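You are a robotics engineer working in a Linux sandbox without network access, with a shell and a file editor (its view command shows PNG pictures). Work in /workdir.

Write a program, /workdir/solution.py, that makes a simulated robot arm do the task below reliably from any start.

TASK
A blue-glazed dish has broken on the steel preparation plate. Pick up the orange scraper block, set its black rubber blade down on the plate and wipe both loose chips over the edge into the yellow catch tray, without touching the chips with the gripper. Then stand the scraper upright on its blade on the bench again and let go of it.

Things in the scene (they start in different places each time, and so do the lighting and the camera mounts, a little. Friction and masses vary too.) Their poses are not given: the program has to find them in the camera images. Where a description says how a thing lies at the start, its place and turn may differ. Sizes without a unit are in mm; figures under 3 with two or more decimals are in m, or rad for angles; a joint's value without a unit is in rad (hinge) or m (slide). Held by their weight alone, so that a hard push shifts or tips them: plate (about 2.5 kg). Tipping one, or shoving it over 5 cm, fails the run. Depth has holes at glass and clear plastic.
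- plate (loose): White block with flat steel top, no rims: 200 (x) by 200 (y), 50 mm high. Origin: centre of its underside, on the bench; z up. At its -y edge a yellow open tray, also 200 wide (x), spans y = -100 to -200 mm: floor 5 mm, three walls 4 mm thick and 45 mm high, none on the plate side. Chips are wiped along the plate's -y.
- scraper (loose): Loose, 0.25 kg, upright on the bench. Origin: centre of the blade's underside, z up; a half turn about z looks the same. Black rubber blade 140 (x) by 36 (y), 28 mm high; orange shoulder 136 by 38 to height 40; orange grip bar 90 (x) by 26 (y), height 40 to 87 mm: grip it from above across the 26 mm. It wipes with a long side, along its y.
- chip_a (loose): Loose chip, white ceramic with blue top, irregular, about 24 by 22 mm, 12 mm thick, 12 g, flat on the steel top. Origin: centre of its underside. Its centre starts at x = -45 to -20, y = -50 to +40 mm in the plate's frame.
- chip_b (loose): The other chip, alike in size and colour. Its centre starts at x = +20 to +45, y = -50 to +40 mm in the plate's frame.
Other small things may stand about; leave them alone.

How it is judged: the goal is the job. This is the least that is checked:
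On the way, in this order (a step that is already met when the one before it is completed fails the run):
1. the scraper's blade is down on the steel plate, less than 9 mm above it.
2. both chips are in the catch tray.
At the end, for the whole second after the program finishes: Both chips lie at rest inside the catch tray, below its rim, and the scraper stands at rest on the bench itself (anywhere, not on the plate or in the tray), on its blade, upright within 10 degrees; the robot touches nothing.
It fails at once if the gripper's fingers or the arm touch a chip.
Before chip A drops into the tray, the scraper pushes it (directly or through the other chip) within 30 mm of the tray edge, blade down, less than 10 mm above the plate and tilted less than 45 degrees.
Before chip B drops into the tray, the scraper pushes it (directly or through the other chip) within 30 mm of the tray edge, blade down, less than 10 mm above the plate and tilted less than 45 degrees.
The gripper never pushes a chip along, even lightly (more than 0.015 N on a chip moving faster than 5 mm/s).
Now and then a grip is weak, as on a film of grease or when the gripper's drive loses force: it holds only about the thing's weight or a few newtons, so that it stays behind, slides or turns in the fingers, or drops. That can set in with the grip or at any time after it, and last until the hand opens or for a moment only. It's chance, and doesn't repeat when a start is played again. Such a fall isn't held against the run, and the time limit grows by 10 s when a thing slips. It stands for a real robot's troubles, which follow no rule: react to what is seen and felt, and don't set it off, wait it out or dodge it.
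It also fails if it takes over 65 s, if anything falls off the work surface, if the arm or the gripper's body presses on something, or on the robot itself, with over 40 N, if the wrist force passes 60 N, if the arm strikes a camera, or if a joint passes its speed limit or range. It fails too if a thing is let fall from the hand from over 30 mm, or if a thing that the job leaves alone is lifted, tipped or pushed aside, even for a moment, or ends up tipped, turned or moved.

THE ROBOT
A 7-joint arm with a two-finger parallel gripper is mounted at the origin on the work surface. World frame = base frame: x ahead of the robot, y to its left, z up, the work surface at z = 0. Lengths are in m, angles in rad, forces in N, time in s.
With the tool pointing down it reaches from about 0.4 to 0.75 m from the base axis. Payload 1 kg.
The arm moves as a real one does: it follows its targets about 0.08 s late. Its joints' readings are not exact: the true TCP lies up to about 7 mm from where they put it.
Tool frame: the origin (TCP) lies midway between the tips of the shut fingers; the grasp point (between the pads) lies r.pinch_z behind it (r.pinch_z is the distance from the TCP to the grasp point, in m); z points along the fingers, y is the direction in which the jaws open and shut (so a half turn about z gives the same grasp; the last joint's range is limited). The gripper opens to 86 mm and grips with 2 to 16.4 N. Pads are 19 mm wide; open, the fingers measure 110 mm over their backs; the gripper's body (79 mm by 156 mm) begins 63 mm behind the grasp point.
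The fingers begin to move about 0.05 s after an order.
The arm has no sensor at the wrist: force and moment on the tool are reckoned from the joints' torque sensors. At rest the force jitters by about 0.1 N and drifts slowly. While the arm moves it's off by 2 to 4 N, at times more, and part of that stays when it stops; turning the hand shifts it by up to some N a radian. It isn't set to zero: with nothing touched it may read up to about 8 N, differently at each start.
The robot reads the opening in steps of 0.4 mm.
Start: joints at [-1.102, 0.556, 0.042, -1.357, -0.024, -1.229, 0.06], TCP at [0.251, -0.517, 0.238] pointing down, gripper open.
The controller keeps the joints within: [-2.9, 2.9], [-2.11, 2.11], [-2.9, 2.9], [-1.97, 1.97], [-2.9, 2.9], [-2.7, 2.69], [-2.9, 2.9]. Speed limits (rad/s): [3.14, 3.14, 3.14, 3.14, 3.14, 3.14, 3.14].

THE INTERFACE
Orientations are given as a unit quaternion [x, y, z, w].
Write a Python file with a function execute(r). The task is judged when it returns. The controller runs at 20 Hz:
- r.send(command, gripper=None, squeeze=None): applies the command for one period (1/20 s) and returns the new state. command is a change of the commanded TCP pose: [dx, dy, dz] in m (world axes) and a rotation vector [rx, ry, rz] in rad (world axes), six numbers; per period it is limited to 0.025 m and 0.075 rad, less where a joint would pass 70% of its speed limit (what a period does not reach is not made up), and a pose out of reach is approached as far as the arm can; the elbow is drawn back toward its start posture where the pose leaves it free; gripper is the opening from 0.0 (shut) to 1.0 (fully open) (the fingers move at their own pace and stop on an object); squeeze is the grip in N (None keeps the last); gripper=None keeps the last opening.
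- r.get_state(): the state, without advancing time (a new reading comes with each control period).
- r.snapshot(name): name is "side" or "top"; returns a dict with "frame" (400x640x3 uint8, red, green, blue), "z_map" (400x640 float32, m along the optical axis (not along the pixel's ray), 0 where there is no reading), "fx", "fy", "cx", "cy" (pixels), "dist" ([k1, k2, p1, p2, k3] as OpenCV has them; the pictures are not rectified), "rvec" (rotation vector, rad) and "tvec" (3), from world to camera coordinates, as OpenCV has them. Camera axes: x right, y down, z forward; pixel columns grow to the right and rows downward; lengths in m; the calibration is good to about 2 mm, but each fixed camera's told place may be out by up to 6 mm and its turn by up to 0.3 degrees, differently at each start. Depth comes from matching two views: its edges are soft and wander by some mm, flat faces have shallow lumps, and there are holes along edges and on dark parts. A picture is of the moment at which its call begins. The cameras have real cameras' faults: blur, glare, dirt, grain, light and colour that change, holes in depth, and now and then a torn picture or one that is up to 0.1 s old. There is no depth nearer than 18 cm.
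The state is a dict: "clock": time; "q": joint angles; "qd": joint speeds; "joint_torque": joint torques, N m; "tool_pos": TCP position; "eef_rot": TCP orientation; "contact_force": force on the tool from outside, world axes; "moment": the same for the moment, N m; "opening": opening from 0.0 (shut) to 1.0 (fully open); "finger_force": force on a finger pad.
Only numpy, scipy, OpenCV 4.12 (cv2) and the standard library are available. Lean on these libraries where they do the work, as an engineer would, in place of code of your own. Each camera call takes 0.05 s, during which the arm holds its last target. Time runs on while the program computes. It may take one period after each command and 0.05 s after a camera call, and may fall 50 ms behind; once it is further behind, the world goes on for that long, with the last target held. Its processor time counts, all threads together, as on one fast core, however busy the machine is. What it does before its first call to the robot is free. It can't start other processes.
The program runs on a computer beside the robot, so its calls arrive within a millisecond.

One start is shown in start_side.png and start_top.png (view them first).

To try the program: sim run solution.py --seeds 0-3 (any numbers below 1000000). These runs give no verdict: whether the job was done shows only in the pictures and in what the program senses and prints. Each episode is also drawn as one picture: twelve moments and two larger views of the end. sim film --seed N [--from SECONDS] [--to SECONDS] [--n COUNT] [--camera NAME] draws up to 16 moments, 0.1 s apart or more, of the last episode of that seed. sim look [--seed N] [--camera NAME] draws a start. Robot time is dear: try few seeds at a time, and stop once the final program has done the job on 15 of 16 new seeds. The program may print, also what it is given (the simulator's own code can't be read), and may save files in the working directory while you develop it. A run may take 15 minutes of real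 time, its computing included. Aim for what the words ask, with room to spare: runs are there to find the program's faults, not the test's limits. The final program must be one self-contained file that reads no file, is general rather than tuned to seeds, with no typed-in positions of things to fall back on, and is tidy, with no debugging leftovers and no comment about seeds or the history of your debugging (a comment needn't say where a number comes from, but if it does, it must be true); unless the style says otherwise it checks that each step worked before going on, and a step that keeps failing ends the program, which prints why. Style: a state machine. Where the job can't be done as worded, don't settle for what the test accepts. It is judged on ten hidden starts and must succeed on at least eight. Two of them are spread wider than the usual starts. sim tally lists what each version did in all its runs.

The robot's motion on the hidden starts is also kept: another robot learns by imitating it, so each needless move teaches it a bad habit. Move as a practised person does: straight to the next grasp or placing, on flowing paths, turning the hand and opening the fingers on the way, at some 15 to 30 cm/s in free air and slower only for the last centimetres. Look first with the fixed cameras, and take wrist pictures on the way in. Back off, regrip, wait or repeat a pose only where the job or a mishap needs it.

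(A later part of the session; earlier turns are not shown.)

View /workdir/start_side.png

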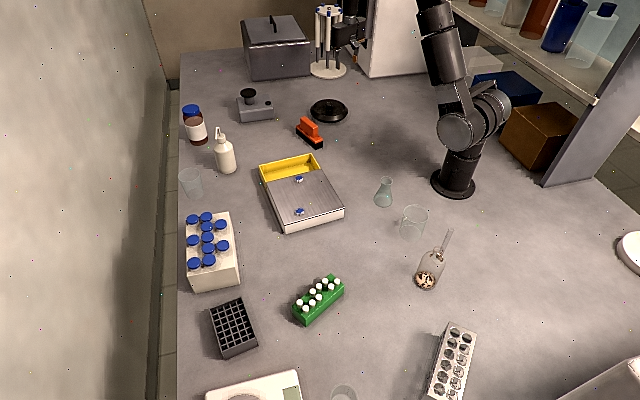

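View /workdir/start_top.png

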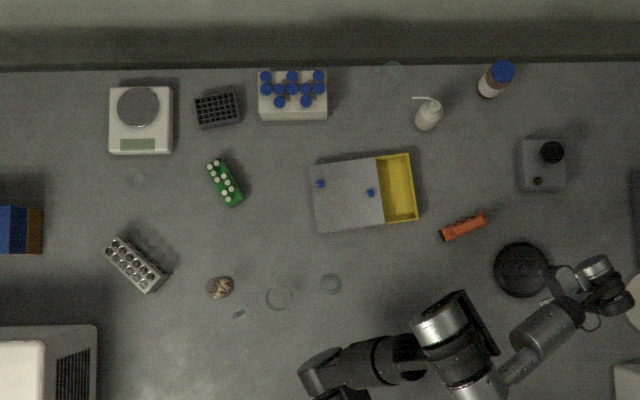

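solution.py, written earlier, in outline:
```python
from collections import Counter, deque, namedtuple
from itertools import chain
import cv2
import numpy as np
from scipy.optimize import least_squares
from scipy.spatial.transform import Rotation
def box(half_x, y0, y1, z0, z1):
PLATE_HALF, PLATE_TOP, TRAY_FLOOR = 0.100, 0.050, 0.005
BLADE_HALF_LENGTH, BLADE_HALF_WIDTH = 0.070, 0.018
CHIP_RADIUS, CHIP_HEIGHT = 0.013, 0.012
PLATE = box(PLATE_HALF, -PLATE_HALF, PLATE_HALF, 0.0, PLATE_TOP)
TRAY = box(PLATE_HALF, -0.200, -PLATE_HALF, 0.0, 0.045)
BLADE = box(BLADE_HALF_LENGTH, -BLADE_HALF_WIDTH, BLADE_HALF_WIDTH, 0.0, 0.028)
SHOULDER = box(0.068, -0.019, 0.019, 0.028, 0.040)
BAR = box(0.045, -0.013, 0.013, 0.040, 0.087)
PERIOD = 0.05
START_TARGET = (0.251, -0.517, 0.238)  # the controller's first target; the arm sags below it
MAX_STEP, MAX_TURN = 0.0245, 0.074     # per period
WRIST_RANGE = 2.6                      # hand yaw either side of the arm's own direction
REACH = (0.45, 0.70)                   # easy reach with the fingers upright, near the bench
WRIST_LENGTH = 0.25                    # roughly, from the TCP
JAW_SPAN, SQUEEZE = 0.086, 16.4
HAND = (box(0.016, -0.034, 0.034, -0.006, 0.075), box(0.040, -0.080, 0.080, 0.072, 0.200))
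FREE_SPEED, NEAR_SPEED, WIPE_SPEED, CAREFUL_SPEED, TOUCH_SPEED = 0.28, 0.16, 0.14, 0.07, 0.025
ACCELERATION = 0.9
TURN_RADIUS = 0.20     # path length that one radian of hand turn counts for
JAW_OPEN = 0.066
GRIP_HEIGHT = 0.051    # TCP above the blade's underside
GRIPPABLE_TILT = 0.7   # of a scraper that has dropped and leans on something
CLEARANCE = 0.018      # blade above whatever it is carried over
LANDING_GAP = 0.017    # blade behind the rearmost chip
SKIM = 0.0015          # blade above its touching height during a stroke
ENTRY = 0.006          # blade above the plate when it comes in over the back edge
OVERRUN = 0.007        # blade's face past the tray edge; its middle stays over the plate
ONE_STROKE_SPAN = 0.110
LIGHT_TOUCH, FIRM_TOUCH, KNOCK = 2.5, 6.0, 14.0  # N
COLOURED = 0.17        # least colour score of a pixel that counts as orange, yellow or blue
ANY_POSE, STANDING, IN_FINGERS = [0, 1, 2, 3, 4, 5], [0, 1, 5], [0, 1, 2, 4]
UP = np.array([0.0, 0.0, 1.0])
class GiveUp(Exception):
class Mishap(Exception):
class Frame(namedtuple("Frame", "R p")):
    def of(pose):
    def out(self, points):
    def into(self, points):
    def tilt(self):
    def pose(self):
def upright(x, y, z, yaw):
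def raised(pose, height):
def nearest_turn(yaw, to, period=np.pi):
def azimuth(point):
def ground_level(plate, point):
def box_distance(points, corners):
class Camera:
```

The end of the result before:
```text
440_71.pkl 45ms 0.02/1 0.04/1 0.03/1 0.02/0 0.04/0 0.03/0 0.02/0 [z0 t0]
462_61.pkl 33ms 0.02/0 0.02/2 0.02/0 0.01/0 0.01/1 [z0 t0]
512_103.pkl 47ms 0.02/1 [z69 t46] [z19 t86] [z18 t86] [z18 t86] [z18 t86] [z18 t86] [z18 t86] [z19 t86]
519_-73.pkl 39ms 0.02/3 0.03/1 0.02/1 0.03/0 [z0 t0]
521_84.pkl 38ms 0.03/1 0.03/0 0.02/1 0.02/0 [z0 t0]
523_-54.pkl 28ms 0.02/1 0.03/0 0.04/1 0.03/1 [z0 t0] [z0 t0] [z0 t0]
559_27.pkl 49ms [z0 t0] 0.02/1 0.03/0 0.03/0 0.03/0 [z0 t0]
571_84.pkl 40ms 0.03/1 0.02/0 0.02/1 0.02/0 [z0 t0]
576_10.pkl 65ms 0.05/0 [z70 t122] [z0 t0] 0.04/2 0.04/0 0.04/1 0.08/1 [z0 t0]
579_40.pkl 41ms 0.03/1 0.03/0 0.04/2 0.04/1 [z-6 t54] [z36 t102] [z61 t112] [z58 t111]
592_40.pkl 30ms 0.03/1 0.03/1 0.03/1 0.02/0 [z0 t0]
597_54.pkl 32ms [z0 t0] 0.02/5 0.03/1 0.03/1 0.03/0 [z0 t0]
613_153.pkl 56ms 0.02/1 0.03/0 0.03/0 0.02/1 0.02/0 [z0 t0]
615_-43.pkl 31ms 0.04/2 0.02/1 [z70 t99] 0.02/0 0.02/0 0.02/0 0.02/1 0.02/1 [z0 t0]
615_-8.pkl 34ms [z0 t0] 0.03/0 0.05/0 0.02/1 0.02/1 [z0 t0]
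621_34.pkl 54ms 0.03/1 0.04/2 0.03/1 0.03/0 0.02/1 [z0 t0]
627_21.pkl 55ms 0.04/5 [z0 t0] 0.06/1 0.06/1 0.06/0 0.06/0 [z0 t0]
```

```bash
cd /workdir; cat > t9.py <<'E'
from solution import *
import pickle
np.set_printoptions(precision=3,suppress=True,linewidth=200);ims=[]
for f,t0 in(('615_-43',5.6),('576_10',5.6)):
    L,S=pickle.load(open(f'data/r{f}.pkl','rb'))
    class R:
        k=0
        def get_state(s):return S[s.k][1]
        def snapshot(s,n):return next(o for m,_,o in S[s.k:s.k+2] if m==n)
    r=R();j=Job(r);j.survey();r.k=next(k for k,x in enumerate(S) if x[1]['clock']>t0)
    V=[j.view('side'),j.view('top')];h=j.arm.fingers;print(h.pose)
    for g in chain([Frame.of(raised(h.pose*[1,1,0,0,0,1],0))],*map(scraper_guesses,V)):
        p,e=fit_scraper(V,g,h);print(g.pose,p.pose,'%.2f'%e)
    for v,n in zip(V,('side','top')):
        c=tuple(map(float,v.camera.project(h.p[None]*[1,1,.5])[0]));ims.append(cv2.getRectSubPix(r.snapshot(n)['frame'][...,::-1].copy(),(130,130),c))
cv2.imwrite('o1.png',cv2.resize(np.hstack(ims),None,fx=3,fy=3))
E
python3 t9.py
```

View /workdir/o1.png

```text
[ 0.598  0.114  0.048 -0.001  0.002  0.057]
[0.598 0.114 0.    0.    0.    0.057] [ 0.605  0.113 -0.003  0.033  0.001  0.043] 0.08
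[ 0.566  0.125  0.     0.     0.    -2.366] [ 0.601  0.12   0.002  0.011 -0.103 -2.901] 0.23
[ 0.605  0.085  0.048 -1.121 -1.1   -2.366] [ 0.633  0.089  0.018 -0.683 -0.916 -2.848] 0.43
[ 0.528  0.164  0.048  1.121  1.1   -2.366] [ 0.535  0.164  0.039  0.771  0.88  -1.334] 0.65
[0.64  0.126 0.    0.    0.    2.   ] [ 0.655  0.14   0.003  0.763 -0.263  1.576] 0.14
[ 0.59   0.103  0.064 -0.654  1.428  2.   ] [ 0.591  0.111  0.07  -0.573  1.624  2.563] 0.11
[ 0.69   0.149  0.064  0.654 -1.428  2.   ] [ 0.702  0.127  0.049  0.22  -1.426  1.258] 0.18
[ 0.567  0.129  0.166  0.    -0.002 -0.212]
[ 0.567  0.129  0.     0.     0.    -0.212] [ 0.569  0.155 -0.006 -0.105  0.003 -0.148] 0.06
[0.575 0.173 0.    0.    0.    2.947] [ 0.566  0.156  0.011 -0.409  0.116  2.983] 0.03
[ 0.564  0.119  0.054 -1.541  0.304  2.947] [ 0.562  0.143  0.023 -0.812  0.273  2.963] 0.04
[ 0.585  0.227  0.054  1.541 -0.304  2.947] [ 0.573  0.206  0.07   2.118 -0.173  3.103] 0.03
```

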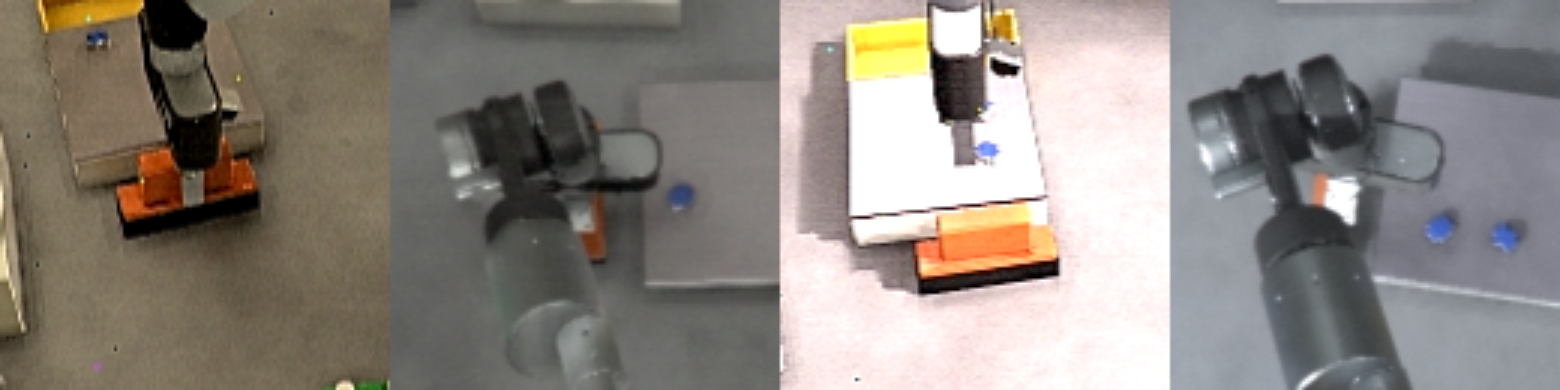

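```bash
cd /workdir; sed -n '1,/^class Job/p' solution.py
```

```text
"""Wipe two chips off the steel plate into the catch tray with the scraper.

The fixed cameras find plate, chips, scraper and clutter; a state machine (class Job) does
the rest. The blade is set on the plate by touch and the pressure is then taken off, since
rubber that is pressed down drags the loose plate along.

A hand pose is [x, y, z, tilt_x, tilt_y, yaw]: the TCP, and the turn of a frame that is
parallel to the held scraper's (z up, y across the jaws).
"""
from collections import Counter, deque, namedtuple
from itertools import chain

import cv2
import numpy as np
from scipy.optimize import least_squares
from scipy.spatial.transform import Rotation


def box(half_x, y0, y1, z0, z1):
    return np.array([[x, y, z] for x in (-half_x, half_x) for y in (y0, y1) for z in (z0, z1)])


# Things, in their own frames (m).
PLATE_HALF, PLATE_TOP, TRAY_FLOOR = 0.100, 0.050, 0.005
BLADE_HALF_LENGTH, BLADE_HALF_WIDTH = 0.070, 0.018
CHIP_RADIUS, CHIP_HEIGHT = 0.013, 0.012
PLATE = box(PLATE_HALF, -PLATE_HALF, PLATE_HALF, 0.0, PLATE_TOP)
TRAY = box(PLATE_HALF, -0.200, -PLATE_HALF, 0.0, 0.045)
BLADE = box(BLADE_HALF_LENGTH, -BLADE_HALF_WIDTH, BLADE_HALF_WIDTH, 0.0, 0.028)
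SHOULDER = box(0.068, -0.019, 0.019, 0.028, 0.040)
BAR = box(0.045, -0.013, 0.013, 0.040, 0.087)

# Robot.
PERIOD = 0.05
START_TARGET = (0.251, -0.517, 0.238)  # the controller's first target; the arm sags below it
MAX_STEP, MAX_TURN = 0.0245, 0.074     # per period
WRIST_RANGE = 2.6                      # hand yaw either side of the arm's own direction
REACH = (0.45, 0.70)                   # easy reach with the fingers upright, near the bench
WRIST_LENGTH = 0.25                    # roughly, from the TCP
JAW_SPAN, SQUEEZE = 0.086, 16.4
HAND = (box(0.016, -0.034, 0.034, -0.006, 0.075), box(0.040, -0.080, 0.080, 0.072, 0.200))

# Motion.
FREE_SPEED, NEAR_SPEED, WIPE_SPEED, CAREFUL_SPEED, TOUCH_SPEED = 0.28, 0.16, 0.14, 0.07, 0.025
ACCELERATION = 0.9
TURN_RADIUS = 0.20     # path length that one radian of hand turn counts for
JAW_OPEN = 0.066
GRIP_HEIGHT = 0.051    # TCP above the blade's underside
GRIPPABLE_TILT = 0.7   # of a scraper that has dropped and leans on something
CLEARANCE = 0.018      # blade above whatever it is carried over
LANDING_GAP = 0.017    # blade behind the rearmost chip
SKIM = 0.0015          # blade above its touching height during a stroke
ENTRY = 0.006          # blade above the plate when it comes in over the back edge
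OVERRUN = 0.007        # blade's face past the tray edge; its middle stays over the plate
ONE_STROKE_SPAN = 0.110
LIGHT_TOUCH, FIRM_TOUCH, KNOCK = 2.5, 6.0, 14.0  # N

# Perception.
COLOURED = 0.17        # least colour score of a pixel that counts as orange, yellow or blue
# What a fit may change: shifts along (0 to 2) and turns about (3 to 5) the scraper's axes.
ANY_POSE, STANDING, IN_FINGERS = [0, 1, 2, 3, 4, 5], [0, 1, 5], [0, 1, 2, 4]

UP = np.array([0.0, 0.0, 1.0])


class GiveUp(Exception):
    """The job cannot be finished."""


class Mishap(Exception):
    """A step went wrong in a way that a fresh grip or a fresh look may mend."""


# ------------------------------------------------------------------------------ geometry

class Frame(namedtuple("Frame", "R p")):
    """A rigid pose."""

    @staticmethod
    def of(pose):
        tilt = cv2.Rodrigues(np.array([pose[3], pose[4], 0.0]))[0]
        turn = cv2.Rodrigues(np.array([0.0, 0.0, pose[5]]))[0]
        return Frame(tilt @ turn, np.array(pose[:3], float))

    def out(self, points):
        return np.asarray(points) @ self.R.T + self.p

    def into(self, points):
        return (np.asarray(points) - self.p) @ self.R

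    @property
    def tilt(self):
        return np.arccos(np.clip(self.R[2, 2], -1.0, 1.0))

    @property
    def pose(self):
        axis = np.cross(UP, self.R[:, 2])
        lean = axis * self.tilt / max(np.linalg.norm(axis), 1e-9)
        flat = cv2.Rodrigues(-lean)[0] @ self.R
        return np.r_[self.p, lean[:2], np.arctan2(flat[1, 0], flat[0, 0])]


def upright(x, y, z, yaw):
    return np.array([x, y, z, 0.0, 0.0, yaw])


def raised(pose, height):
    return pose + np.r_[0.0, 0.0, height, 0.0, 0.0, 0.0]


def nearest_turn(yaw, to, period=np.pi):
    """The angle equal to `yaw`, up to whole periods, that is nearest `to`."""
    return to + (yaw - to + period / 2) % period - period / 2


def azimuth(point):
    return np.arctan2(point[1], point[0])


def ground_level(plate, point):
    """Height of the surface below a point: steel top, tray floor or bench."""
    x, y, _ = plate.into(point)
    if abs(x) > PLATE_HALF or not TRAY[0, 1] < y < PLATE_HALF:
        return 0.0
    return PLATE_TOP if y > -PLATE_HALF else TRAY_FLOOR


def box_distance(points, corners):
    """Signed distance from points to an axis-aligned box."""
    excess = np.maximum(corners[0] - points, points - corners[-1])
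    return np.linalg.norm(np.maximum(excess, 0.0), axis=1) + np.minimum(excess.max(axis=1), 0.0)


# ---------------------------------------------------------------------------- perception

class Camera:
    """A fixed camera, its told pose corrected so that the bench it sees is the plane z = 0."""

    def __init__(self, shot):
        self.K = np.array([[shot["fx"], 0, shot["cx"]], [0, shot["fy"], shot["cy"]], [0, 0, 1]])
        self.dist = np.asarray(shot["dist"], float)
        self.R = cv2.Rodrigues(np.asarray(shot["rvec"], float))[0]
        self.origin = -self.R.T @ np.ravel(shot["tvec"])
        self.size = np.array(shot["z_map"].shape[::-1])
        pixels = np.dstack(np.meshgrid(*map(np.arange, self.size))).astype(np.float32)
        flat = cv2.undistortPoints(pixels.reshape(-1, 1, 2), self.K, self.dist)
        rays = cv2.convertPointsToHomogeneous(flat).reshape(*pixels.shape[:2], 3)

        depth = shot["z_map"][::4, ::4]
        points = (rays[::4, ::4] * depth[..., None]) @ self.R + self.origin
        self.bench = ((depth > 0) & (abs(points[..., 2]) < 0.02)
                      & (abs(points[..., 0] - 0.5) < 0.35) & (abs(points[..., 1]) < 0.6))
        points = points[self.bench]
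        for _ in range(4):
            terms = np.c_[points[:, :2] - self.origin[:2], np.ones(len(points))]
            plane = np.linalg.lstsq(terms, points[:, 2], rcond=None)[0]
            error = points[:, 2] - terms @ plane
            points = points[abs(error) < 2.5 * error.std()]
        self.R = self.R @ cv2.Rodrigues(np.array([plane[1], -plane[0], 0.0]))[0]
        self.origin[2] -= plane[2]
        self.rays = rays @ self.R.astype(np.float32)

    def project(self, points):
        local = (points - self.origin) @ self.R.T
        return cv2.projectPoints(local, np.zeros(3), np.zeros(3), self.K, self.dist)[0][:, 0]

    def window(self, points, margin):
        """Rows and columns of the pixels round the points' image."""
        image = self.project(points)
        low = np.clip(image.min(axis=0) - margin, 0, self.size - 1).astype(int)
        high = np.clip(image.max(axis=0) + margin, 0, self.size - 1).astype(int)
        return np.mgrid[low[1]:high[1] + 1, low[0]:high[0] + 1].reshape(2, -1)

    def inside(self, corners, v, u):
        """How far pixels lie inside the outline of a convex solid (negative outside)."""
        outline = self.project(corners)
        outline = outline[cv2.convexHull(outline.astype(np.float32), returnPoints=False)[:, 0]]
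        edges = np.roll(outline, -1, axis=0) - outline
        nx, ny = np.array([-edges[:, 1], edges[:, 0]]) / (np.hypot(*edges.T) + 1e-9)
        offset = nx * outline[:, 0] + ny * outline[:, 1]
        return (np.outer(nx, u) + np.outer(ny, v) - offset[:, None]).min(axis=0)

    def cover(self, corners, v, u):
        return 0.5 + 0.5 * np.tanh(self.inside(corners, v, u) / 1.3)

    def on_level(self, v, u, z):
        rays = self.rays[v, u]
        return self.origin + rays * ((z - self.origin[2]) / rays[:, 2])[:, None]


class View:
    """One picture: depth, and colour scores white-balanced on the grey bench."""

    def __init__(self, camera, shot):
        self.camera, self.depth = camera, shot["z_map"]
        grey = np.maximum(np.median(shot["frame"][::4, ::4][camera.bench], axis=0), 1.0)
        gains = grey.mean() / grey if grey.max() < 235 else np.ones(3)
        planes = cv2.split(cv2.GaussianBlur(shot["frame"], (5, 5), 0.7))
        red, green, blue = (plane * np.float32(gain) for plane, gain in zip(planes, gains))
        level = np.maximum(np.maximum(red, green), blue) + np.float32(0.3 * min(grey.mean(), 110))
        warm, lime = (red - green) / level, (green - blue) / level
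        chroma = warm + lime
        hue = warm / np.maximum(chroma, 0.01)  # 0 for yellow, 1 for red
        self.orange = chroma * np.clip((hue - 0.35) / 0.2, 0, 1)
        self.amber = (chroma > COLOURED) & (abs(hue - 0.37) < 0.15)  # glaring scraper or shaded tray
        self.yellow = lime + np.minimum(warm, 0) - 0.5 * np.maximum(warm, 0)
        self.blue = -lime - 0.5 * warm

    def points(self, v, u):
        """World points of those pixels that have a depth."""
        depth = self.depth[v, u]
        return (self.camera.origin + self.camera.rays[v, u] * depth[:, None])[depth > 0]


def blobs(mask, least):
    """Rows and columns of each connected patch of at least `least` pixels."""
    _, labels, stats, _ = cv2.connectedComponentsWithStats(mask.astype(np.uint8))
    for label in np.flatnonzero(stats[1:, 4] >= least) + 1:
        x, y, width, height, _ = stats[label]
        v, u = np.nonzero(labels[y:y + height, x:x + width] == label)
        yield v + y, u + x


def soft_mask(score):
    strong = score[score > COLOURED]
    typical = np.median(strong) if len(strong) else 1.0
    return np.clip((score / typical - 0.15) / 0.7, 0.0, 1.0)


def fit_plate(view, guess):
    """Match the tray's outline to the yellow pixels; None if they disagree."""
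    camera = view.camera
    v, u = camera.window(guess.out(TRAY), 7)[:, ::3]
    seen = soft_mask(view.yellow[v, u])

    def frame(x):
        return Frame.of(guess.pose + upright(x[0], x[1], 0.0, x[2]))

    def residual(x):
        plate = frame(x)
        tray = camera.cover(plate.out(TRAY), v, u)
        return tray * (1.0 - camera.cover(plate.out(PLATE), v, u)) - seen

    fit = least_squares(residual, np.zeros(3), method="lm", x_scale=[1, 1, 10], ftol=1e-2)
    return frame(fit.x) if 2 * fit.cost < 0.12 * seen.sum() else None


def find_plate(view):
    """The tray is a yellow 2:1 rectangle; the plate lies on its raised side."""
    for v, u in blobs(view.yellow > COLOURED, 600):
        rim = view.camera.on_level(v, u, TRAY[-1, 2])[:, :2]
        centre, size, angle = cv2.minAreaRect(rim.astype(np.float32))
        if not (0.17 < max(size) < 0.25 and 0.07 < min(size) < 0.15):
            continue
        yaw = np.radians(angle) + (np.pi / 2 if size[0] < size[1] else 0.0)
        guesses = []
        for turn in (yaw, yaw - np.pi):
            origin = Frame.of(upright(*centre, 0.0, turn)).out([0.0, -TRAY[:, 1].mean(), 0.0])
            guess = Frame.of(upright(*origin, turn))
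            heights = view.points(*view.camera.window(guess.out(PLATE * [0.6, 0.6, 1]), 0))[:, 2]
            guesses.append((np.sum(abs(heights - PLATE_TOP) < 0.015), guess))
        plate = fit_plate(view, max(guesses, key=lambda pair: pair[0])[1])
        if plate is not None:
            return plate
    return None


def find_chips(view, plate):
    """(x, y) in the plate's frame of the blue-topped chips that lie on the plate."""
    camera, found = view.camera, []
    steel = np.median(view.blue[tuple(camera.window(plate.out(PLATE * [0.6, 0.6, 1]), 0))])
    for v, u in blobs(view.blue > COLOURED + max(steel, 0.0), 12):
        backdrop = plate.into(camera.on_level(v, u, PLATE_TOP).mean(axis=0))
        if abs(backdrop[:2]).max() > PLATE_HALF - 0.002:
            continue
        top = camera.on_level(v, u, PLATE_TOP + CHIP_HEIGHT)
        place = plate.into(np.average(top, axis=0, weights=view.blue[v, u]))[:2]
        heights = view.points(v, u)[:, 2]
        if len(heights) and abs(np.median(heights) - PLATE_TOP - CHIP_HEIGHT / 2) > 0.025:
            continue
        if np.ptp(top, axis=0).max() > 3.2 * CHIP_RADIUS:  # two chips side by side
            along = np.linalg.eigh(np.cov(plate.into(top)[:, :2].T))[1][:, 1] * CHIP_RADIUS
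            found += [(len(v) / 2, place + along), (len(v) / 2, place - along)]
        else:
            found.append((len(v), place))
    return [place for _, place in sorted(found, key=lambda pair: -pair[0])[:2]]


def count_in_tray(view, plate):
    """Chips seen from above on the tray's floor, whichever side up."""
    camera = view.camera
    floor = plate.out(box(0.092, -0.192, -0.105, 0.015, 0.015))
    v, u = camera.window(floor, 0)
    within = camera.inside(floor, v, u) > 0
    v, u = v[within], u[within]
    other = np.zeros(view.depth.shape, bool)
    other[v, u] = view.yellow[v, u] < 0.5 * np.median(view.yellow[v, u])
    count = 0
    for v, u in blobs(other, 10):
        if np.all(view.points(v, u)[:, 2] < PLATE_TOP + CHIP_HEIGHT):
            length = max(cv2.minAreaRect(np.float32(camera.on_level(v, u, 0.015)[:, :2]))[1])
            count += 2 if length > 2.7 * CHIP_RADIUS else 1
    return count


def scraper_pixels(view, guess, hand):
    """Pixels round a guessed pose that can tell on it, and how orange each is.

    Left out are those that the hand or the arm hide, and orange ones that belong to something
    else: far behind, or apart from the scraper like its reflection in the steel.
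    """
    camera, solid = view.camera, guess.out(np.vstack([SHOULDER, BAR]))
    v, u = camera.window(solid, 9)
    seen, depth = soft_mask(view.orange[v, u]), view.depth[v, u]
    ranges = (solid - camera.origin) @ camera.R[2]
    _, labels, stats, _ = cv2.connectedComponentsWithStats(np.uint8(seen > 0.5).reshape(np.ptp(v) + 1, -1))
    overlap = np.bincount(labels.ravel(), camera.inside(solid, v, u) > 0, len(stats))
    own = (overlap >= 20)[labels] & (labels > 0)
    own = cv2.dilate(np.uint8(own), np.ones((5, 5))).ravel() > 0
    foreign = (seen > 0.1) & (~own | (depth > ranges.max() + 0.03))
    hidden = (depth > 0) & (depth < ranges.min() - 0.03)
    for part in HAND:
        hidden |= camera.inside(hand.out(part), v, u) > 0
    keep = ~(foreign | hidden | view.amber[v, u]) & ((v + u) % 2 == 0)
    return v[keep], u[keep], seen[keep]


def fit_scraper(views, guess, hand, free=ANY_POSE):
    """Match shoulder and bar to the orange pixels' outline and depth.

    Returns the pose and the share of the outline that does not match.
    """
    pivot = np.array([0.0, 0.0, 0.045])
    data = []
    for view in views:
        v, u, seen = scraper_pixels(view, guess, hand)
        if seen.sum() > 30:
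            data.append((view.camera, v, u, seen, view.points(v[seen > 0.8], u[seen > 0.8])))
    if not data:
        return guess, np.inf

    def frame(x):
        change = np.zeros(6)
        change[free] = x
        R = guess.R @ cv2.Rodrigues(change[3:] * 15.0)[0]
        return Frame(R, guess.out(pivot + change[:3]) - R @ pivot)

    def outline_error(scraper):
        return np.concatenate([np.maximum(camera.cover(scraper.out(SHOULDER), v, u),
                                          camera.cover(scraper.out(BAR), v, u)) - seen
                               for camera, v, u, seen, _ in data])

    cloud = np.vstack([item[4] for item in data])

    def residual(x):
        scraper = frame(x)
        local = scraper.into(cloud)
        gap = np.minimum(box_distance(local, SHOULDER), box_distance(local, BAR))
        return np.r_[outline_error(scraper), 0.3 * np.arctan(gap / 0.006), x * 40.0]

    fit = least_squares(residual, np.zeros(len(free)), method="lm", x_scale=0.01, ftol=1e-2,
                        max_nfev=12 * len(free))
    scraper = frame(fit.x)
    return scraper, np.sum(outline_error(scraper) ** 2) / sum(item[3].sum() for item in data)


def scraper_guesses(view):
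    """Poses to try, upright and on either side, for each orange patch of the scraper's size."""
    for v, u in blobs(view.orange > COLOURED, 150):
        points = view.points(v, u)
        if len(points) < 60:
            continue
        centre = np.median(points, axis=0)
        points = points[np.linalg.norm(points - centre, axis=1) < 0.09]
        if len(points) < 60 or centre[0] < 0.15 or not 0.3 < np.hypot(*centre[:2]) < 0.82:
            continue
        spread, axes = np.linalg.eigh(np.cov(points[:, :2].T))
        if spread[1] > 0.02 ** 2 and centre[2] < 0.16:
            top = np.percentile(points[:, 2], 85)
            standing = Frame.of(upright(*centre[:2], max(top - BAR[-1, 2], 0.0), azimuth(axes[:, 1])))
            yield standing
            for roll in (np.pi / 2, -np.pi / 2):
                R = standing.R @ Rotation.from_euler("x", roll).as_matrix()
                yield Frame(R, np.r_[centre[:2], top - BLADE_HALF_WIDTH] - 0.055 * R[:, 2])


class BenchMap:
    """Heights of all but the scraper and the robot, and where the bench is bare."""

    CELL, CORNER, SHAPE = 0.005, np.array([0.10, -0.75]), (180, 300)
    GLASS_HEIGHT, ROBOT_HEIGHT = 0.13, 0.21
    SPINE = np.linspace(-0.055, 0.055, 5)  # points along the blade that stand for its footprint

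    def __init__(self, view, plate, scraper):
        camera = view.camera
        z = cv2.medianBlur(np.float32(camera.origin[2] + camera.rays[..., 2] * view.depth), 5)
        holes = cv2.medianBlur(np.uint8(view.depth == 0), 5) > 0
        robot = cv2.dilate(np.uint8((z > self.ROBOT_HEIGHT) & ~holes & (z < 1.0)), np.ones((9, 9))) > 0
        own = scraper.out(np.vstack([BLADE, BAR]))
        v, u = camera.window(own, 5)
        within = camera.inside(own, v, u) > -5
        z[v[within], u[within]], holes[v[within], u[within]] = 0.0, False

        solid = (z > 0.015) & (z < self.ROBOT_HEIGHT) & ~holes & ~robot & (view.depth > 0)
        v, u = np.nonzero(solid)
        points = [camera.on_level(v, u, z[v, u])]
        for v, u in blobs(holes & ~robot, 170):
            points.append(camera.on_level(v, u, self.GLASS_HEIGHT / 2) * [1, 1, 2])
        points = np.vstack(points)
        local = plate.into(points)
        known = (abs(local[:, 0]) < 0.11) & (abs(local[:, 1] + 0.05) < 0.16)
        heights = np.zeros(self.SHAPE, np.float32)
        np.maximum.at(heights, self.cells(points[~known]), points[~known, 2])
        self.clutter = self.grown(heights, 0.035)

        grid = np.dstack(np.mgrid[:self.SHAPE[0], :self.SHAPE[1]]) * self.CELL + self.CORNER
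        self.grid = grid.reshape(-1, 2)
        floor = np.c_[self.grid, np.zeros(len(self.grid))]
        local = plate.into(floor).reshape(*self.SHAPE, 3)
        on_plate = (abs(local[..., 0]) < PLATE_HALF) & (abs(local[..., 1] + 0.05) < 0.15)
        heights[on_plate] = np.where(local[on_plate, 1] > -PLATE_HALF, PLATE_TOP + CHIP_HEIGHT, PLATE_TOP)
        self.heights = self.grown(heights, 0.040)

        pixels = camera.project(floor).astype(np.float32).reshape(*self.SHAPE, 2)
        bare = cv2.remap(np.uint8((abs(z) < 0.015) & ~holes), pixels, None, cv2.INTER_NEAREST)
        self.room = cv2.distanceTransform(bare * (heights == 0), cv2.DIST_L2, 5) * self.CELL
        self.headroom = cv2.distanceTransform(np.uint8(heights < 0.09), cv2.DIST_L2, 5) * self.CELL

    def cells(self, points):
        index = np.rint((points[..., :2] - self.CORNER) / self.CELL).astype(int)
        index = np.clip(index, 0, np.array(self.SHAPE) - 1)
        return index[..., 0], index[..., 1]

    def grown(self, heights, radius):
        size = 2 * round(radius / self.CELL) + 1
        return cv2.dilate(heights, cv2.getStructuringElement(cv2.MORPH_ELLIPSE, (size, size)))

    def under(self, layer, xy, yaw):
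        """A layer's values along the blade, for each place and turn."""
        along = np.stack([np.cos(yaw), np.sin(yaw)], axis=-1)
        return layer[self.cells(xy[:, None] + self.SPINE[:, None] * along[..., None, :])]

    def free_spot(self, near):
        """The nearest (x, y, yaw) with room for the scraper and the open hand."""
        radius = np.hypot(*self.grid.T)
        xy = self.grid[(REACH[0] < radius) & (radius < REACH[1]) & (self.room.ravel() > 0.055)
                       & (self.headroom.ravel() > 0.11)][::3]
        options = []
        for turn in np.radians([0, -20, 20, -45, 45, -90, 90]):
            yaw = near[5] + turn
            fits = ((self.under(self.room, xy, np.array(yaw)).min(axis=1) > 0.045)
                    & (abs(yaw - azimuth(xy.T)) < WRIST_RANGE))
            cost = np.linalg.norm(xy[fits] - near[:2], axis=1) + 0.08 * abs(turn)
            if len(cost):
                options.append((cost.min(), *xy[fits][cost.argmin()], yaw))
        if not options:
            raise GiveUp("there is no free place on the bench for the scraper")
        return min(options)[1:]


# -------------------------------------------------------------------------------- motion

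def trajectory(start, legs, rounding=0.06):
    """Poses, one per period, along legs of (pose, speed) with rounded corners."""
    scale = np.r_[1.0, 1.0, 1.0, [TURN_RADIUS] * 3]
    knots = np.array([start] + [pose for pose, _ in legs]) * scale
    lengths = np.maximum(np.linalg.norm(np.diff(knots, axis=0), axis=1), 1e-9)
    ends = np.r_[0.0, np.cumsum(lengths)]
    s = np.linspace(0.0, ends[-1], int(ends[-1] / 0.0005) + 3)
    path = np.array([np.interp(s, ends, column) for column in knots.T]).T
    headings = np.diff(knots, axis=0) / lengths[:, None]
    for i in range(1, len(legs)):
        before, after = np.minimum(lengths[i - 1:i + 1] / 2, rounding)
        near = (s > ends[i] - before) & (s < ends[i] + after)
        t = ((s[near] - ends[i] + before) / (before + after))[:, None]
        path[near] = knots[i] - (1 - t) ** 2 * before * headings[i - 1] + t ** 2 * after * headings[i]
    leg = np.clip(np.searchsorted(ends, s) - 1, 0, len(legs) - 1)

    steps = np.maximum(np.linalg.norm(np.diff(path, axis=0), axis=1), 1e-9)
    bend = np.linalg.norm(np.diff(np.diff(path, axis=0) / steps[:, None], axis=0), axis=1) / steps[1:]
    limit = np.array([speed for _, speed in legs])[leg] ** 2
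    limit = np.r_[0.0, np.minimum(limit[1:-1], 1.5 * ACCELERATION / (bend + 1e-6)), 0.0]
    gain = 2 * ACCELERATION * np.r_[0.0, np.cumsum(steps)]
    forward = np.minimum.accumulate(limit - gain) + gain
    backward = np.minimum.accumulate((limit + gain)[::-1])[::-1] - gain
    speed = np.sqrt(np.maximum(np.minimum(forward, backward), 1e-8))
    times = np.r_[0.0, np.cumsum(2 * steps / (speed[1:] + speed[:-1]))]
    ticks = np.arange(1, np.ceil(times[-1] / PERIOD) + 1) * PERIOD
    return np.array([np.interp(ticks, times, column) for column in path.T]).T / scale


class Arm:
    """Sends absolute hand poses and keeps the recent readings."""

    def __init__(self, robot):
        self.robot = robot
        self.past = deque(maxlen=12)
        self.lean = np.eye(3)  # the fingers' turn in the hand frame
        self.note(robot.get_state())
        self.target = upright(*START_TARGET, self.hand.pose[5])
        if np.linalg.norm(self.target[:3] - self.hand.p) > 0.02:
            self.target = self.hand.pose

    def note(self, state):
        R = Rotation.from_quat(state["eef_rot"]).as_matrix() * [1, -1, -1]
        self.fingers = Frame(R, np.array(state["tool_pos"]))
        self.hand = Frame(R @ self.lean.T, self.fingers.p)
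        self.force = np.array(state["contact_force"])
        self.gap = state["opening"] * JAW_SPAN
        self.pinch, self.clock = state["finger_force"], state["clock"]
        self.past.append((self.hand, self.force))

    def set_lean(self, angle):
        """From now on, lean the fingers about the jaws' axis, wrist towards the hand's +x."""
        lean = Rotation.from_euler("y", angle).as_matrix()
        pose = Frame(Frame.of(self.target).R @ self.lean @ lean.T, self.target[:3]).pose
        pose[5] = nearest_turn(pose[5], self.target[5], 2 * np.pi)
        self.target, self.lean = pose, lean
        self.note(self.robot.get_state())

    def in_reach(self, pose):
        """The pose, pushed outwards if the elbow cannot fold far enough for it."""
        wrist = Frame.of(pose).out(self.lean @ UP * WRIST_LENGTH)
        lack = np.interp(pose[2], [0.10, 0.20], [0.425, 0.385]) - np.hypot(*wrist[:2])
        return np.r_[pose[:2] * (1.0 + max(lack, 0.0) / np.hypot(*pose[:2])), pose[2:]]

    def step(self, pose=None, jaws=None):
        change = np.zeros(6) if pose is None else self.in_reach(pose) - self.target
        change /= max(1.0, np.linalg.norm(change[:3]) / MAX_STEP, np.linalg.norm(change[3:]) / MAX_TURN)
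        turn = Frame.of(self.target + change).R @ Frame.of(self.target).R.T
        self.target = self.target + change
        command = np.r_[change[:3], Rotation.from_matrix(turn).as_rotvec()]
        opening = None if jaws is None else jaws / JAW_SPAN
        self.note(self.robot.send(command, gripper=opening, squeeze=SQUEEZE))

    def usual_force(self):
        """The force reading a moment ago, which stands for its drifting zero."""
        return np.median([force for _, force in list(self.past)[:-2] or self.past], axis=0)

    def jolt(self):
        return self.force - self.usual_force()

    def yield_to_contact(self):
        """Take the target back to where the hand is, so that it presses on nothing."""
        self.step(np.r_[self.hand.p, self.target[3:]])

    def resync(self):
        """With the hand at rest: allow for steps that the controller has left out."""
        error = self.hand.p[:2] - self.target[:2]
        if np.linalg.norm(error) > 0.005:
            self.target = np.r_[self.hand.p[:2], self.target[2:]]

    def settle(self, pose):
        """Wait for the hand to reach a pose, making up what the controller has left out."""
        for tick in range(16):
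            error = self.hand.pose - self.in_reach(pose)
            error[5] = nearest_turn(error[5], 0.0, 2 * np.pi)
            if np.linalg.norm(error[:3]) < 0.004 and np.linalg.norm(error[3:]) < 0.03:
                return True
            if tick >= 5:
                self.target = self.target + 0.25 * error
            self.step(pose)
        return False


# ------------------------------------------------------------------------------- the job

class Job:
```

```bash
cd /workdir; cat ed0.py - > ed.py <<'E'
rep('''    v, u = camera.window(guess.out(TRAY), 7)[:, ::3]
''','''    v, u = camera.window(guess.out(TRAY), 7)[:, ::3]
    depth = view.depth[v, u]
    hidden = (depth > 0) & (camera.origin[2] + camera.rays[v, u, 2] * depth > 2 * PLATE_TOP)
    v, u = v[~hidden], u[~hidden]
''')
rep('"""Pixels round a guessed pose that can tell on it, and how orange each is.','"""The usable pixels round a guessed pose, and how orange each is.')
rep('''        return np.r_[outline_error(scraper), 0.3 * np.arctan(gap / 0.006), x * 40.0]''','''        pull_to_guess = 40.0 * x
        return np.r_[outline_error(scraper), 0.3 * np.arctan(gap / 0.006), pull_to_guess]''')
rep('''        R = guess.R @ cv2.Rodrigues(change[3:] * 15.0)[0]''','''        R = guess.R @ cv2.Rodrigues(change[3:] / BLADE_HALF_LENGTH)[0]''')
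rep('''        self.lean = np.eye(3)  # the fingers' turn in the hand frame''','''        self.lean = np.eye(3)  # the fingers' turn in the hand frame''')
save()
E
python3 ed.py; sim run solution.py --seeds 100-107
```

```text
seed 100: ran (16.65 s, 0.1 s of it while the program computed)
  peaks (forces smoothed over 0.04 s; joint_speed as a share of its limit): {'wrist_N': 7.65, 'joint_speed': 0.25}
  printed:
     15.3 s  done: plate clear, 2 of 2 chips seen in the tray, scraper upright on the bench
seed 101: ran (11.47 s, 0.12 s of it while the program computed)
  peaks (forces smoothed over 0.04 s; joint_speed as a share of its limit): {'wrist_N': 5.88, 'joint_speed': 0.29}
  printed:
     10.2 s  done: plate clear, 2 of 2 chips seen in the tray, scraper upright on the bench
seed 102: ran (11.65 s, 0.1 s of it while the program computed)
  peaks (forces smoothed over 0.04 s; joint_speed as a share of its limit): {'wrist_N': 5.31, 'joint_speed': 0.17}
  printed:
     10.3 s  done: plate clear, 2 of 2 chips seen in the tray, scraper upright on the bench
seed 103: ran (13.66 s, 0.11 s of it while the program computed)
  peaks (forces smoothed over 0.04 s; joint_speed as a share of its limit): {'wrist_N': 4.87, 'joint_speed': 0.37}
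  printed:
     12.4 s  done: plate clear, 2 of 2 chips seen in the tray, scraper upright on the bench
seed 104: ran (13.16 s, 0.11 s of it while the program computed)
  peaks (forces smoothed over 0.04 s; joint_speed as a share of its limit): {'wrist_N': 8.88, 'joint_speed': 0.21}
  printed:
     11.9 s  done: plate clear, 2 of 2 chips seen in the tray, scraper upright on the bench
seed 105: ran (12.31 s, 0.11 s of it while the program computed)
  peaks (forces smoothed over 0.04 s; joint_speed as a share of its limit): {'wrist_N': 4.56, 'joint_speed': 0.3}
  printed:
     11.0 s  done: plate clear, 2 of 2 chips seen in the tray, scraper upright on the bench
seed 106: ran (12.67 s, 0.12 s of it while the program computed)
  peaks (forces smoothed over 0.04 s; joint_speed as a share of its limit): {'wrist_N': 10.0, 'joint_speed': 0.27}
  printed:
     11.4 s  done: plate clear, 2 of 2 chips seen in the tray, scraper upright on the bench
seed 107: ran (10.59 s, 0.09 s of it while the program computed)
  peaks (forces smoothed over 0.04 s; joint_speed as a share of its limit): {'wrist_N': 13.0, 'joint_speed': 0.26}
  printed:
      9.3 s  done: plate clear, 2 of 2 chips seen in the tray, scraper upright on the bench
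seed 100 drawn, picture: /workdir/pics/film_47_100.png
seed 101 drawn, picture: /workdir/pics/film_47_101.png
seed 102 drawn, picture: /workdir/pics/film_47_102.png
seed 103 drawn, picture: /workdir/pics/film_47_103.png
seed 104 drawn, picture: /workdir/pics/film_47_104.png
seed 105 drawn, picture: /workdir/pics/film_47_105.png
seed 106 drawn, picture: /workdir/pics/film_47_106.png
seed 107 drawn, picture: /workdir/pics/film_47_107.png
8 run
```

```bash
cd /workdir; sim run solution.py --seeds 108-115 | grep -v drawn; sim tally; python3 - <<'E'
import cv2,glob,numpy as np
ims=[]
for s in range(100,116):
    im=cv2.imread(sorted(glob.glob(f'pics/film_*_{s}.png'))[-1]);t=np.hstack([im[765:985,170:520],im[775:995,740:990]])
    cv2.putText(t,str(s),(3,18),0,.6,(0,255,255),2);ims.append(t)
for k in(0,1):cv2.imwrite(f'o{k+1}.png',cv2.resize(np.vstack([np.hstack(ims[8*k+i:8*k+i+2]) for i in range(0,8,2)]),None,fx=1.5,fy=1.5,interpolation=cv2.INTER_CUBIC))
E
```

View /workdir/o1.png

View /workdir/o2.png

```text
seed 108: ran (12.11 s, 0.11 s of it while the program computed)
  peaks (forces smoothed over 0.04 s; joint_speed as a share of its limit): {'wrist_N': 6.63, 'joint_speed': 0.25}
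  printed:
     10.8 s  done: plate clear, 2 of 2 chips seen in the tray, scraper upright on the bench
seed 109: ran (12.86 s, 0.11 s of it while the program computed)
  peaks (forces smoothed over 0.04 s; joint_speed as a share of its limit): {'wrist_N': 11.2, 'joint_speed': 0.34}
  printed:
     11.6 s  done: plate clear, 2 of 2 chips seen in the tray, scraper upright on the bench
seed 110: ran (15.62 s, 0.12 s of it while the program computed)
  peaks (forces smoothed over 0.04 s; joint_speed as a share of its limit): {'wrist_N': 4.34, 'joint_speed': 0.24}
  printed:
     14.3 s  done: plate clear, 2 of 2 chips seen in the tray, scraper upright on the bench
seed 111: ran (12.45 s, 0.1 s of it while the program computed)
  peaks (forces smoothed over 0.04 s; joint_speed as a share of its limit): {'wrist_N': 4.37, 'joint_speed': 0.42}
  printed:
     11.2 s  done: plate clear, 2 of 2 chips seen in the tray, scraper upright on the bench
seed 112: ran (16.47 s, 0.12 s of it while the program computed)
  peaks (forces smoothed over 0.04 s; joint_speed as a share of its limit): {'wrist_N': 7.44, 'joint_speed': 0.34}
  printed:
     15.2 s  done: plate clear, 2 of 2 chips seen in the tray, scraper upright on the bench
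seed 113: ran (10.35 s, 0.1 s of it while the program computed)
  peaks (forces smoothed over 0.04 s; joint_speed as a share of its limit): {'wrist_N': 4.89, 'joint_speed': 0.18}
  printed:
      9.1 s  done: plate clear, 2 of 2 chips seen in the tray, scraper upright on the bench
seed 114: ran (12.97 s, 0.12 s of it while the program computed)
  peaks (forces smoothed over 0.04 s; joint_speed as a share of its limit): {'wrist_N': 7.23, 'joint_speed': 0.42}
  printed:
     11.7 s  done: plate clear, 2 of 2 chips seen in the tray, scraper upright on the bench
seed 115: ran (11.44 s, 0.09 s of it while the program computed)
  peaks (forces smoothed over 0.04 s; joint_speed as a share of its limit): {'wrist_N': 5.11, 'joint_speed': 0.24}
  printed:
     10.1 s  done: plate clear, 2 of 2 chips seen in the tray, scraper upright on the bench
8 run
version 1, grab.py: 8 runs, on seeds 0-7; peak wrist force 2 N, highest fall 0 mm, largest shift of a thing to be left alone 0 mm
version 2, probe.py: 2 runs, on seeds 1-2; peak wrist force 22 N, highest fall 0 mm, largest shift of a thing to be left alone 1 mm
version 3, dev.py: 3 runs, on seeds 0-2; peak wrist force 9 N, highest fall 17 mm, largest shift of a thing to be left alone 1 mm
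version 4, dev.py: 6 runs, on seeds 3-8; peak wrist force 8 N, highest fall 20 mm, largest shift of a thing to be left alone 1 mm
version 5, dev.py: 5 runs, on seeds 0-4; peak wrist force 22 N, highest fall 18 mm, largest shift of a thing to be left alone 1 mm
version 6, dev.py: 8 runs, on seeds 10-17; peak wrist force 9 N, highest fall 21 mm, largest shift of a thing to be left alone 1 mm
version 7, dev.py: 2 runs, on seeds 0,6; peak wrist force 7 N, highest fall 19 mm, largest shift of a thing to be left alone 0 mm
version 8, dev.py: 5 runs, on seeds 0-3,5; peak wrist force 15 N, highest fall 40 mm, largest shift of a thing to be left alone 1 mm
version 9, solution.py as it stands: 16 runs, on seeds 100-115; peak wrist force 13 N, highest fall 22 mm, largest shift of a thing to be left alone 1 mm
```

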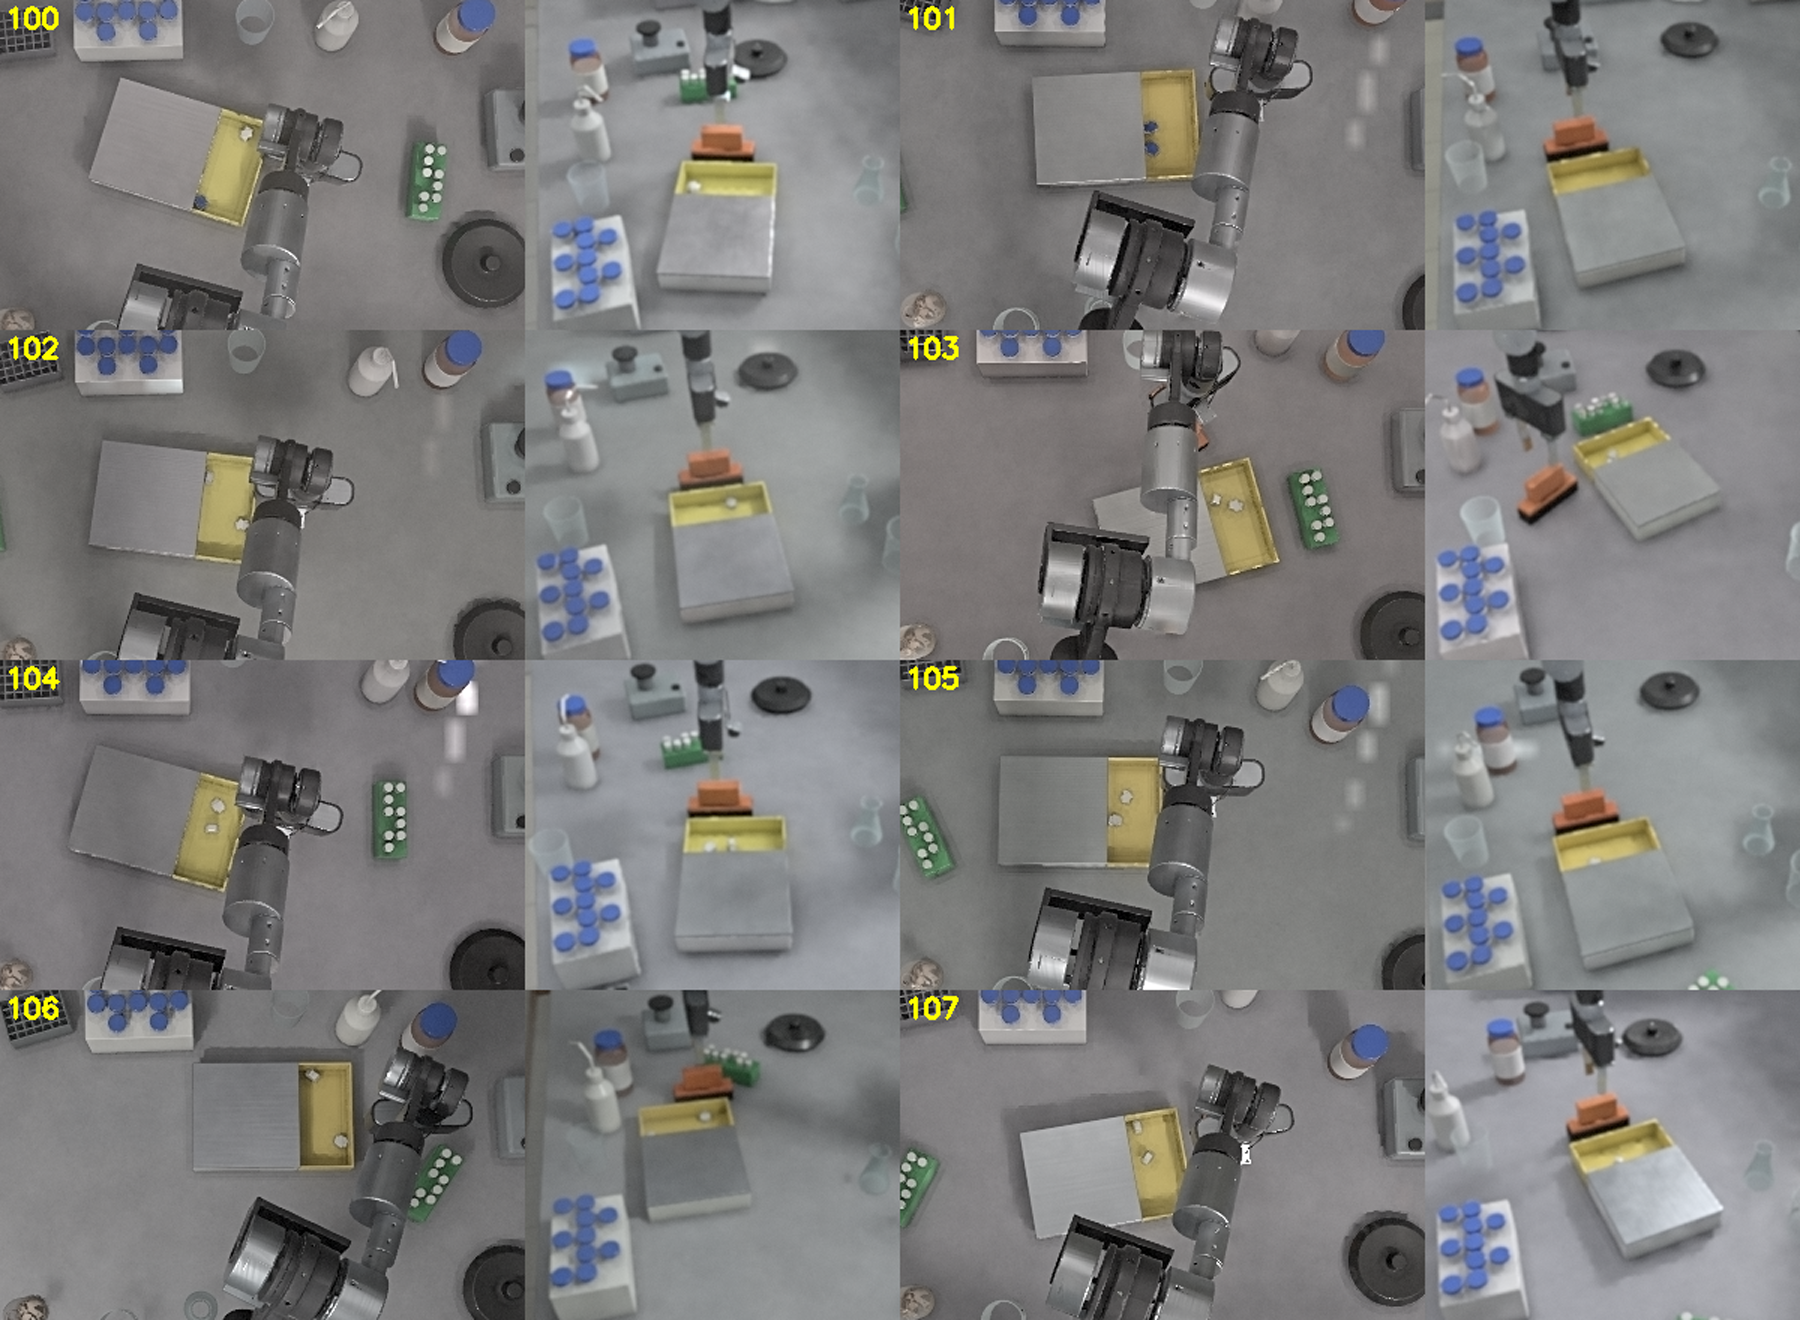

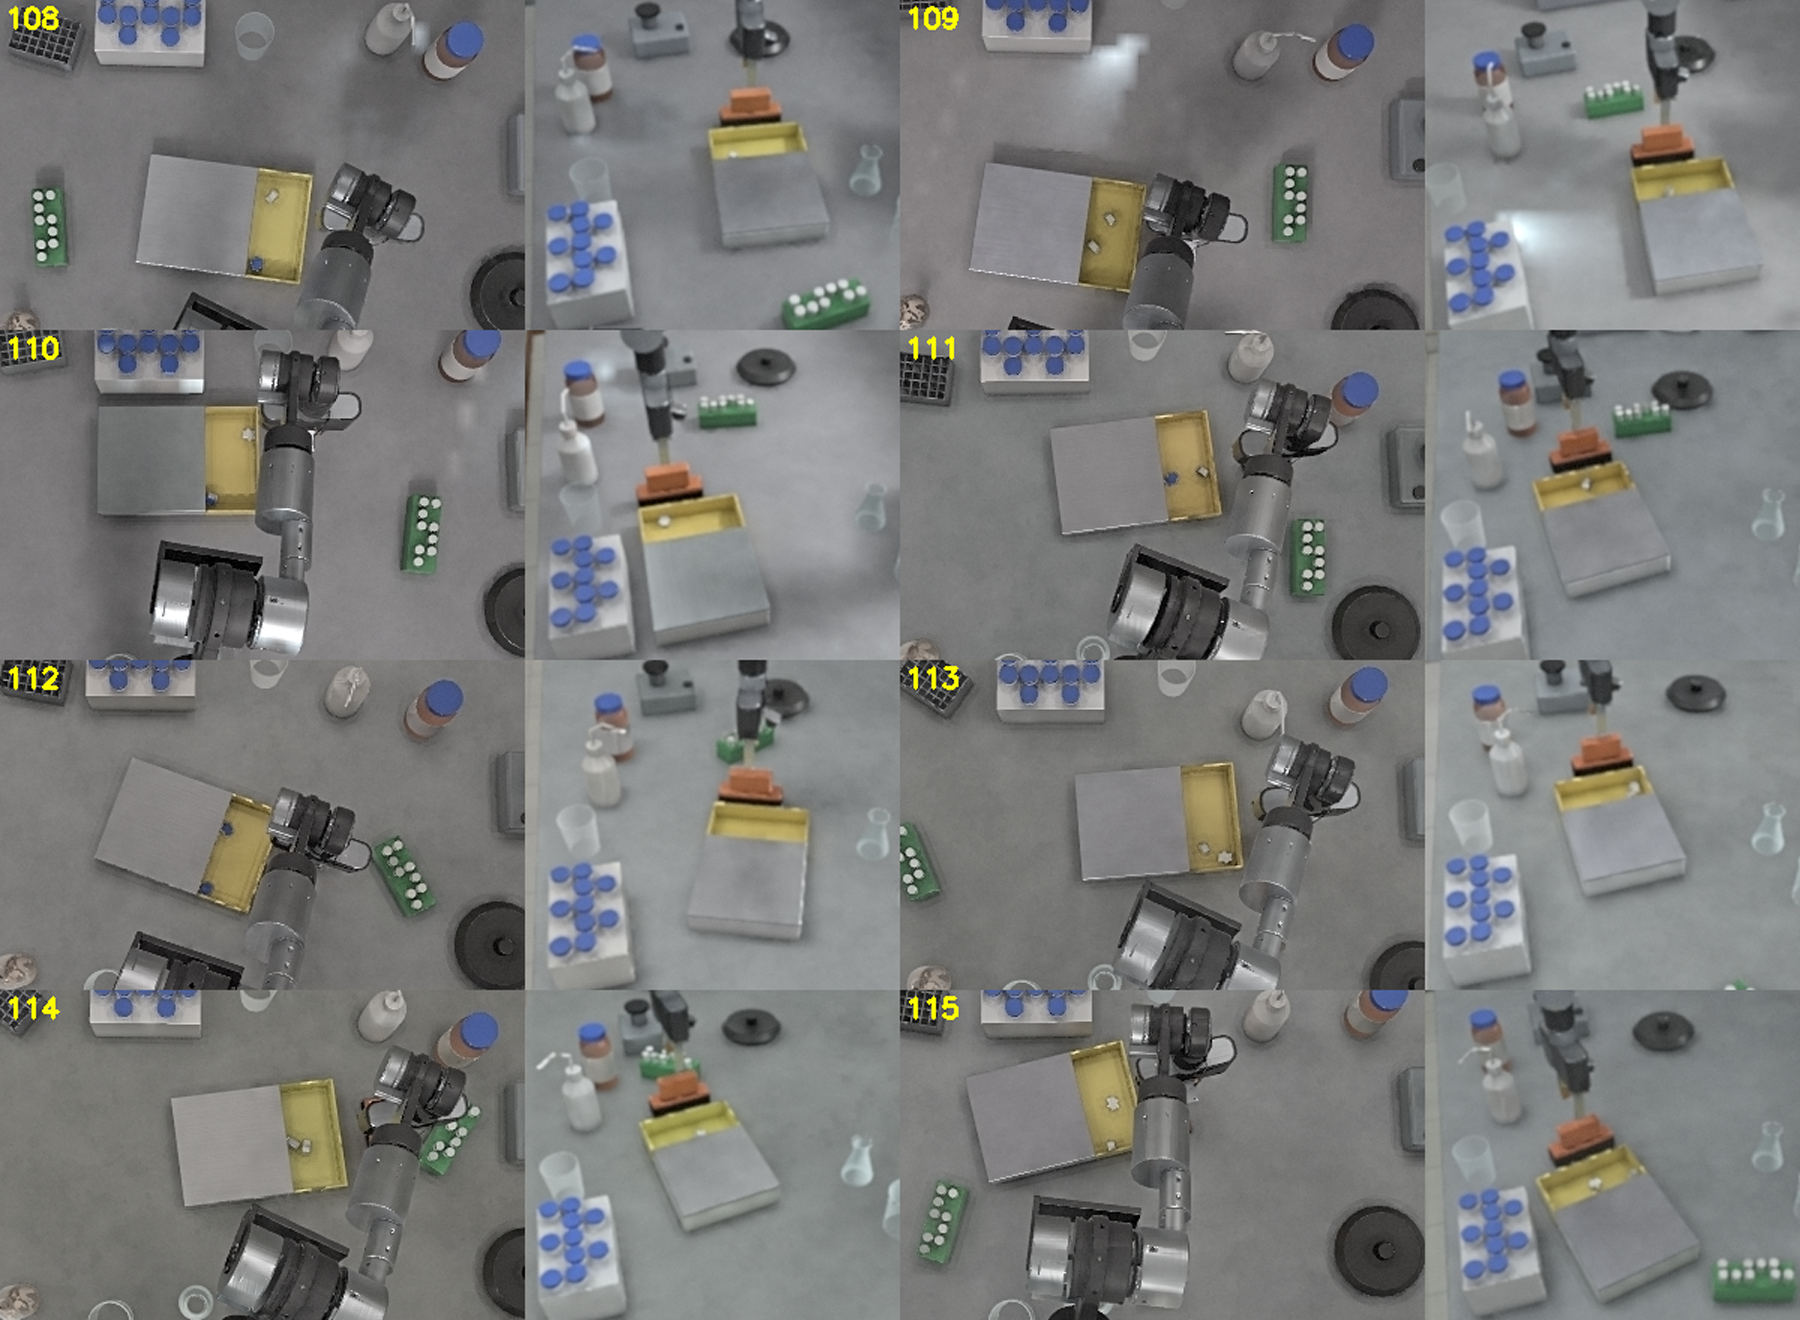

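```bash
cd /workdir; mkdir -p dev_files; mv data *.py o1.png o2.png top_all.png side_all.png dev_files/; mv dev_files/solution.py .; rm -rf __pycache__; grep -n -i -E 'seed|todo|pickle|open\(' solution.py; sim tally | tail -1; ls
```

```text
version 9, solution.py as it stands: 16 runs, on seeds 100-115; peak wrist force 13 N, highest fall 22 mm, largest shift of a thing to be left alone 1 mm
dev_files
pics
solution.py
start_side.png
start_top.png
```

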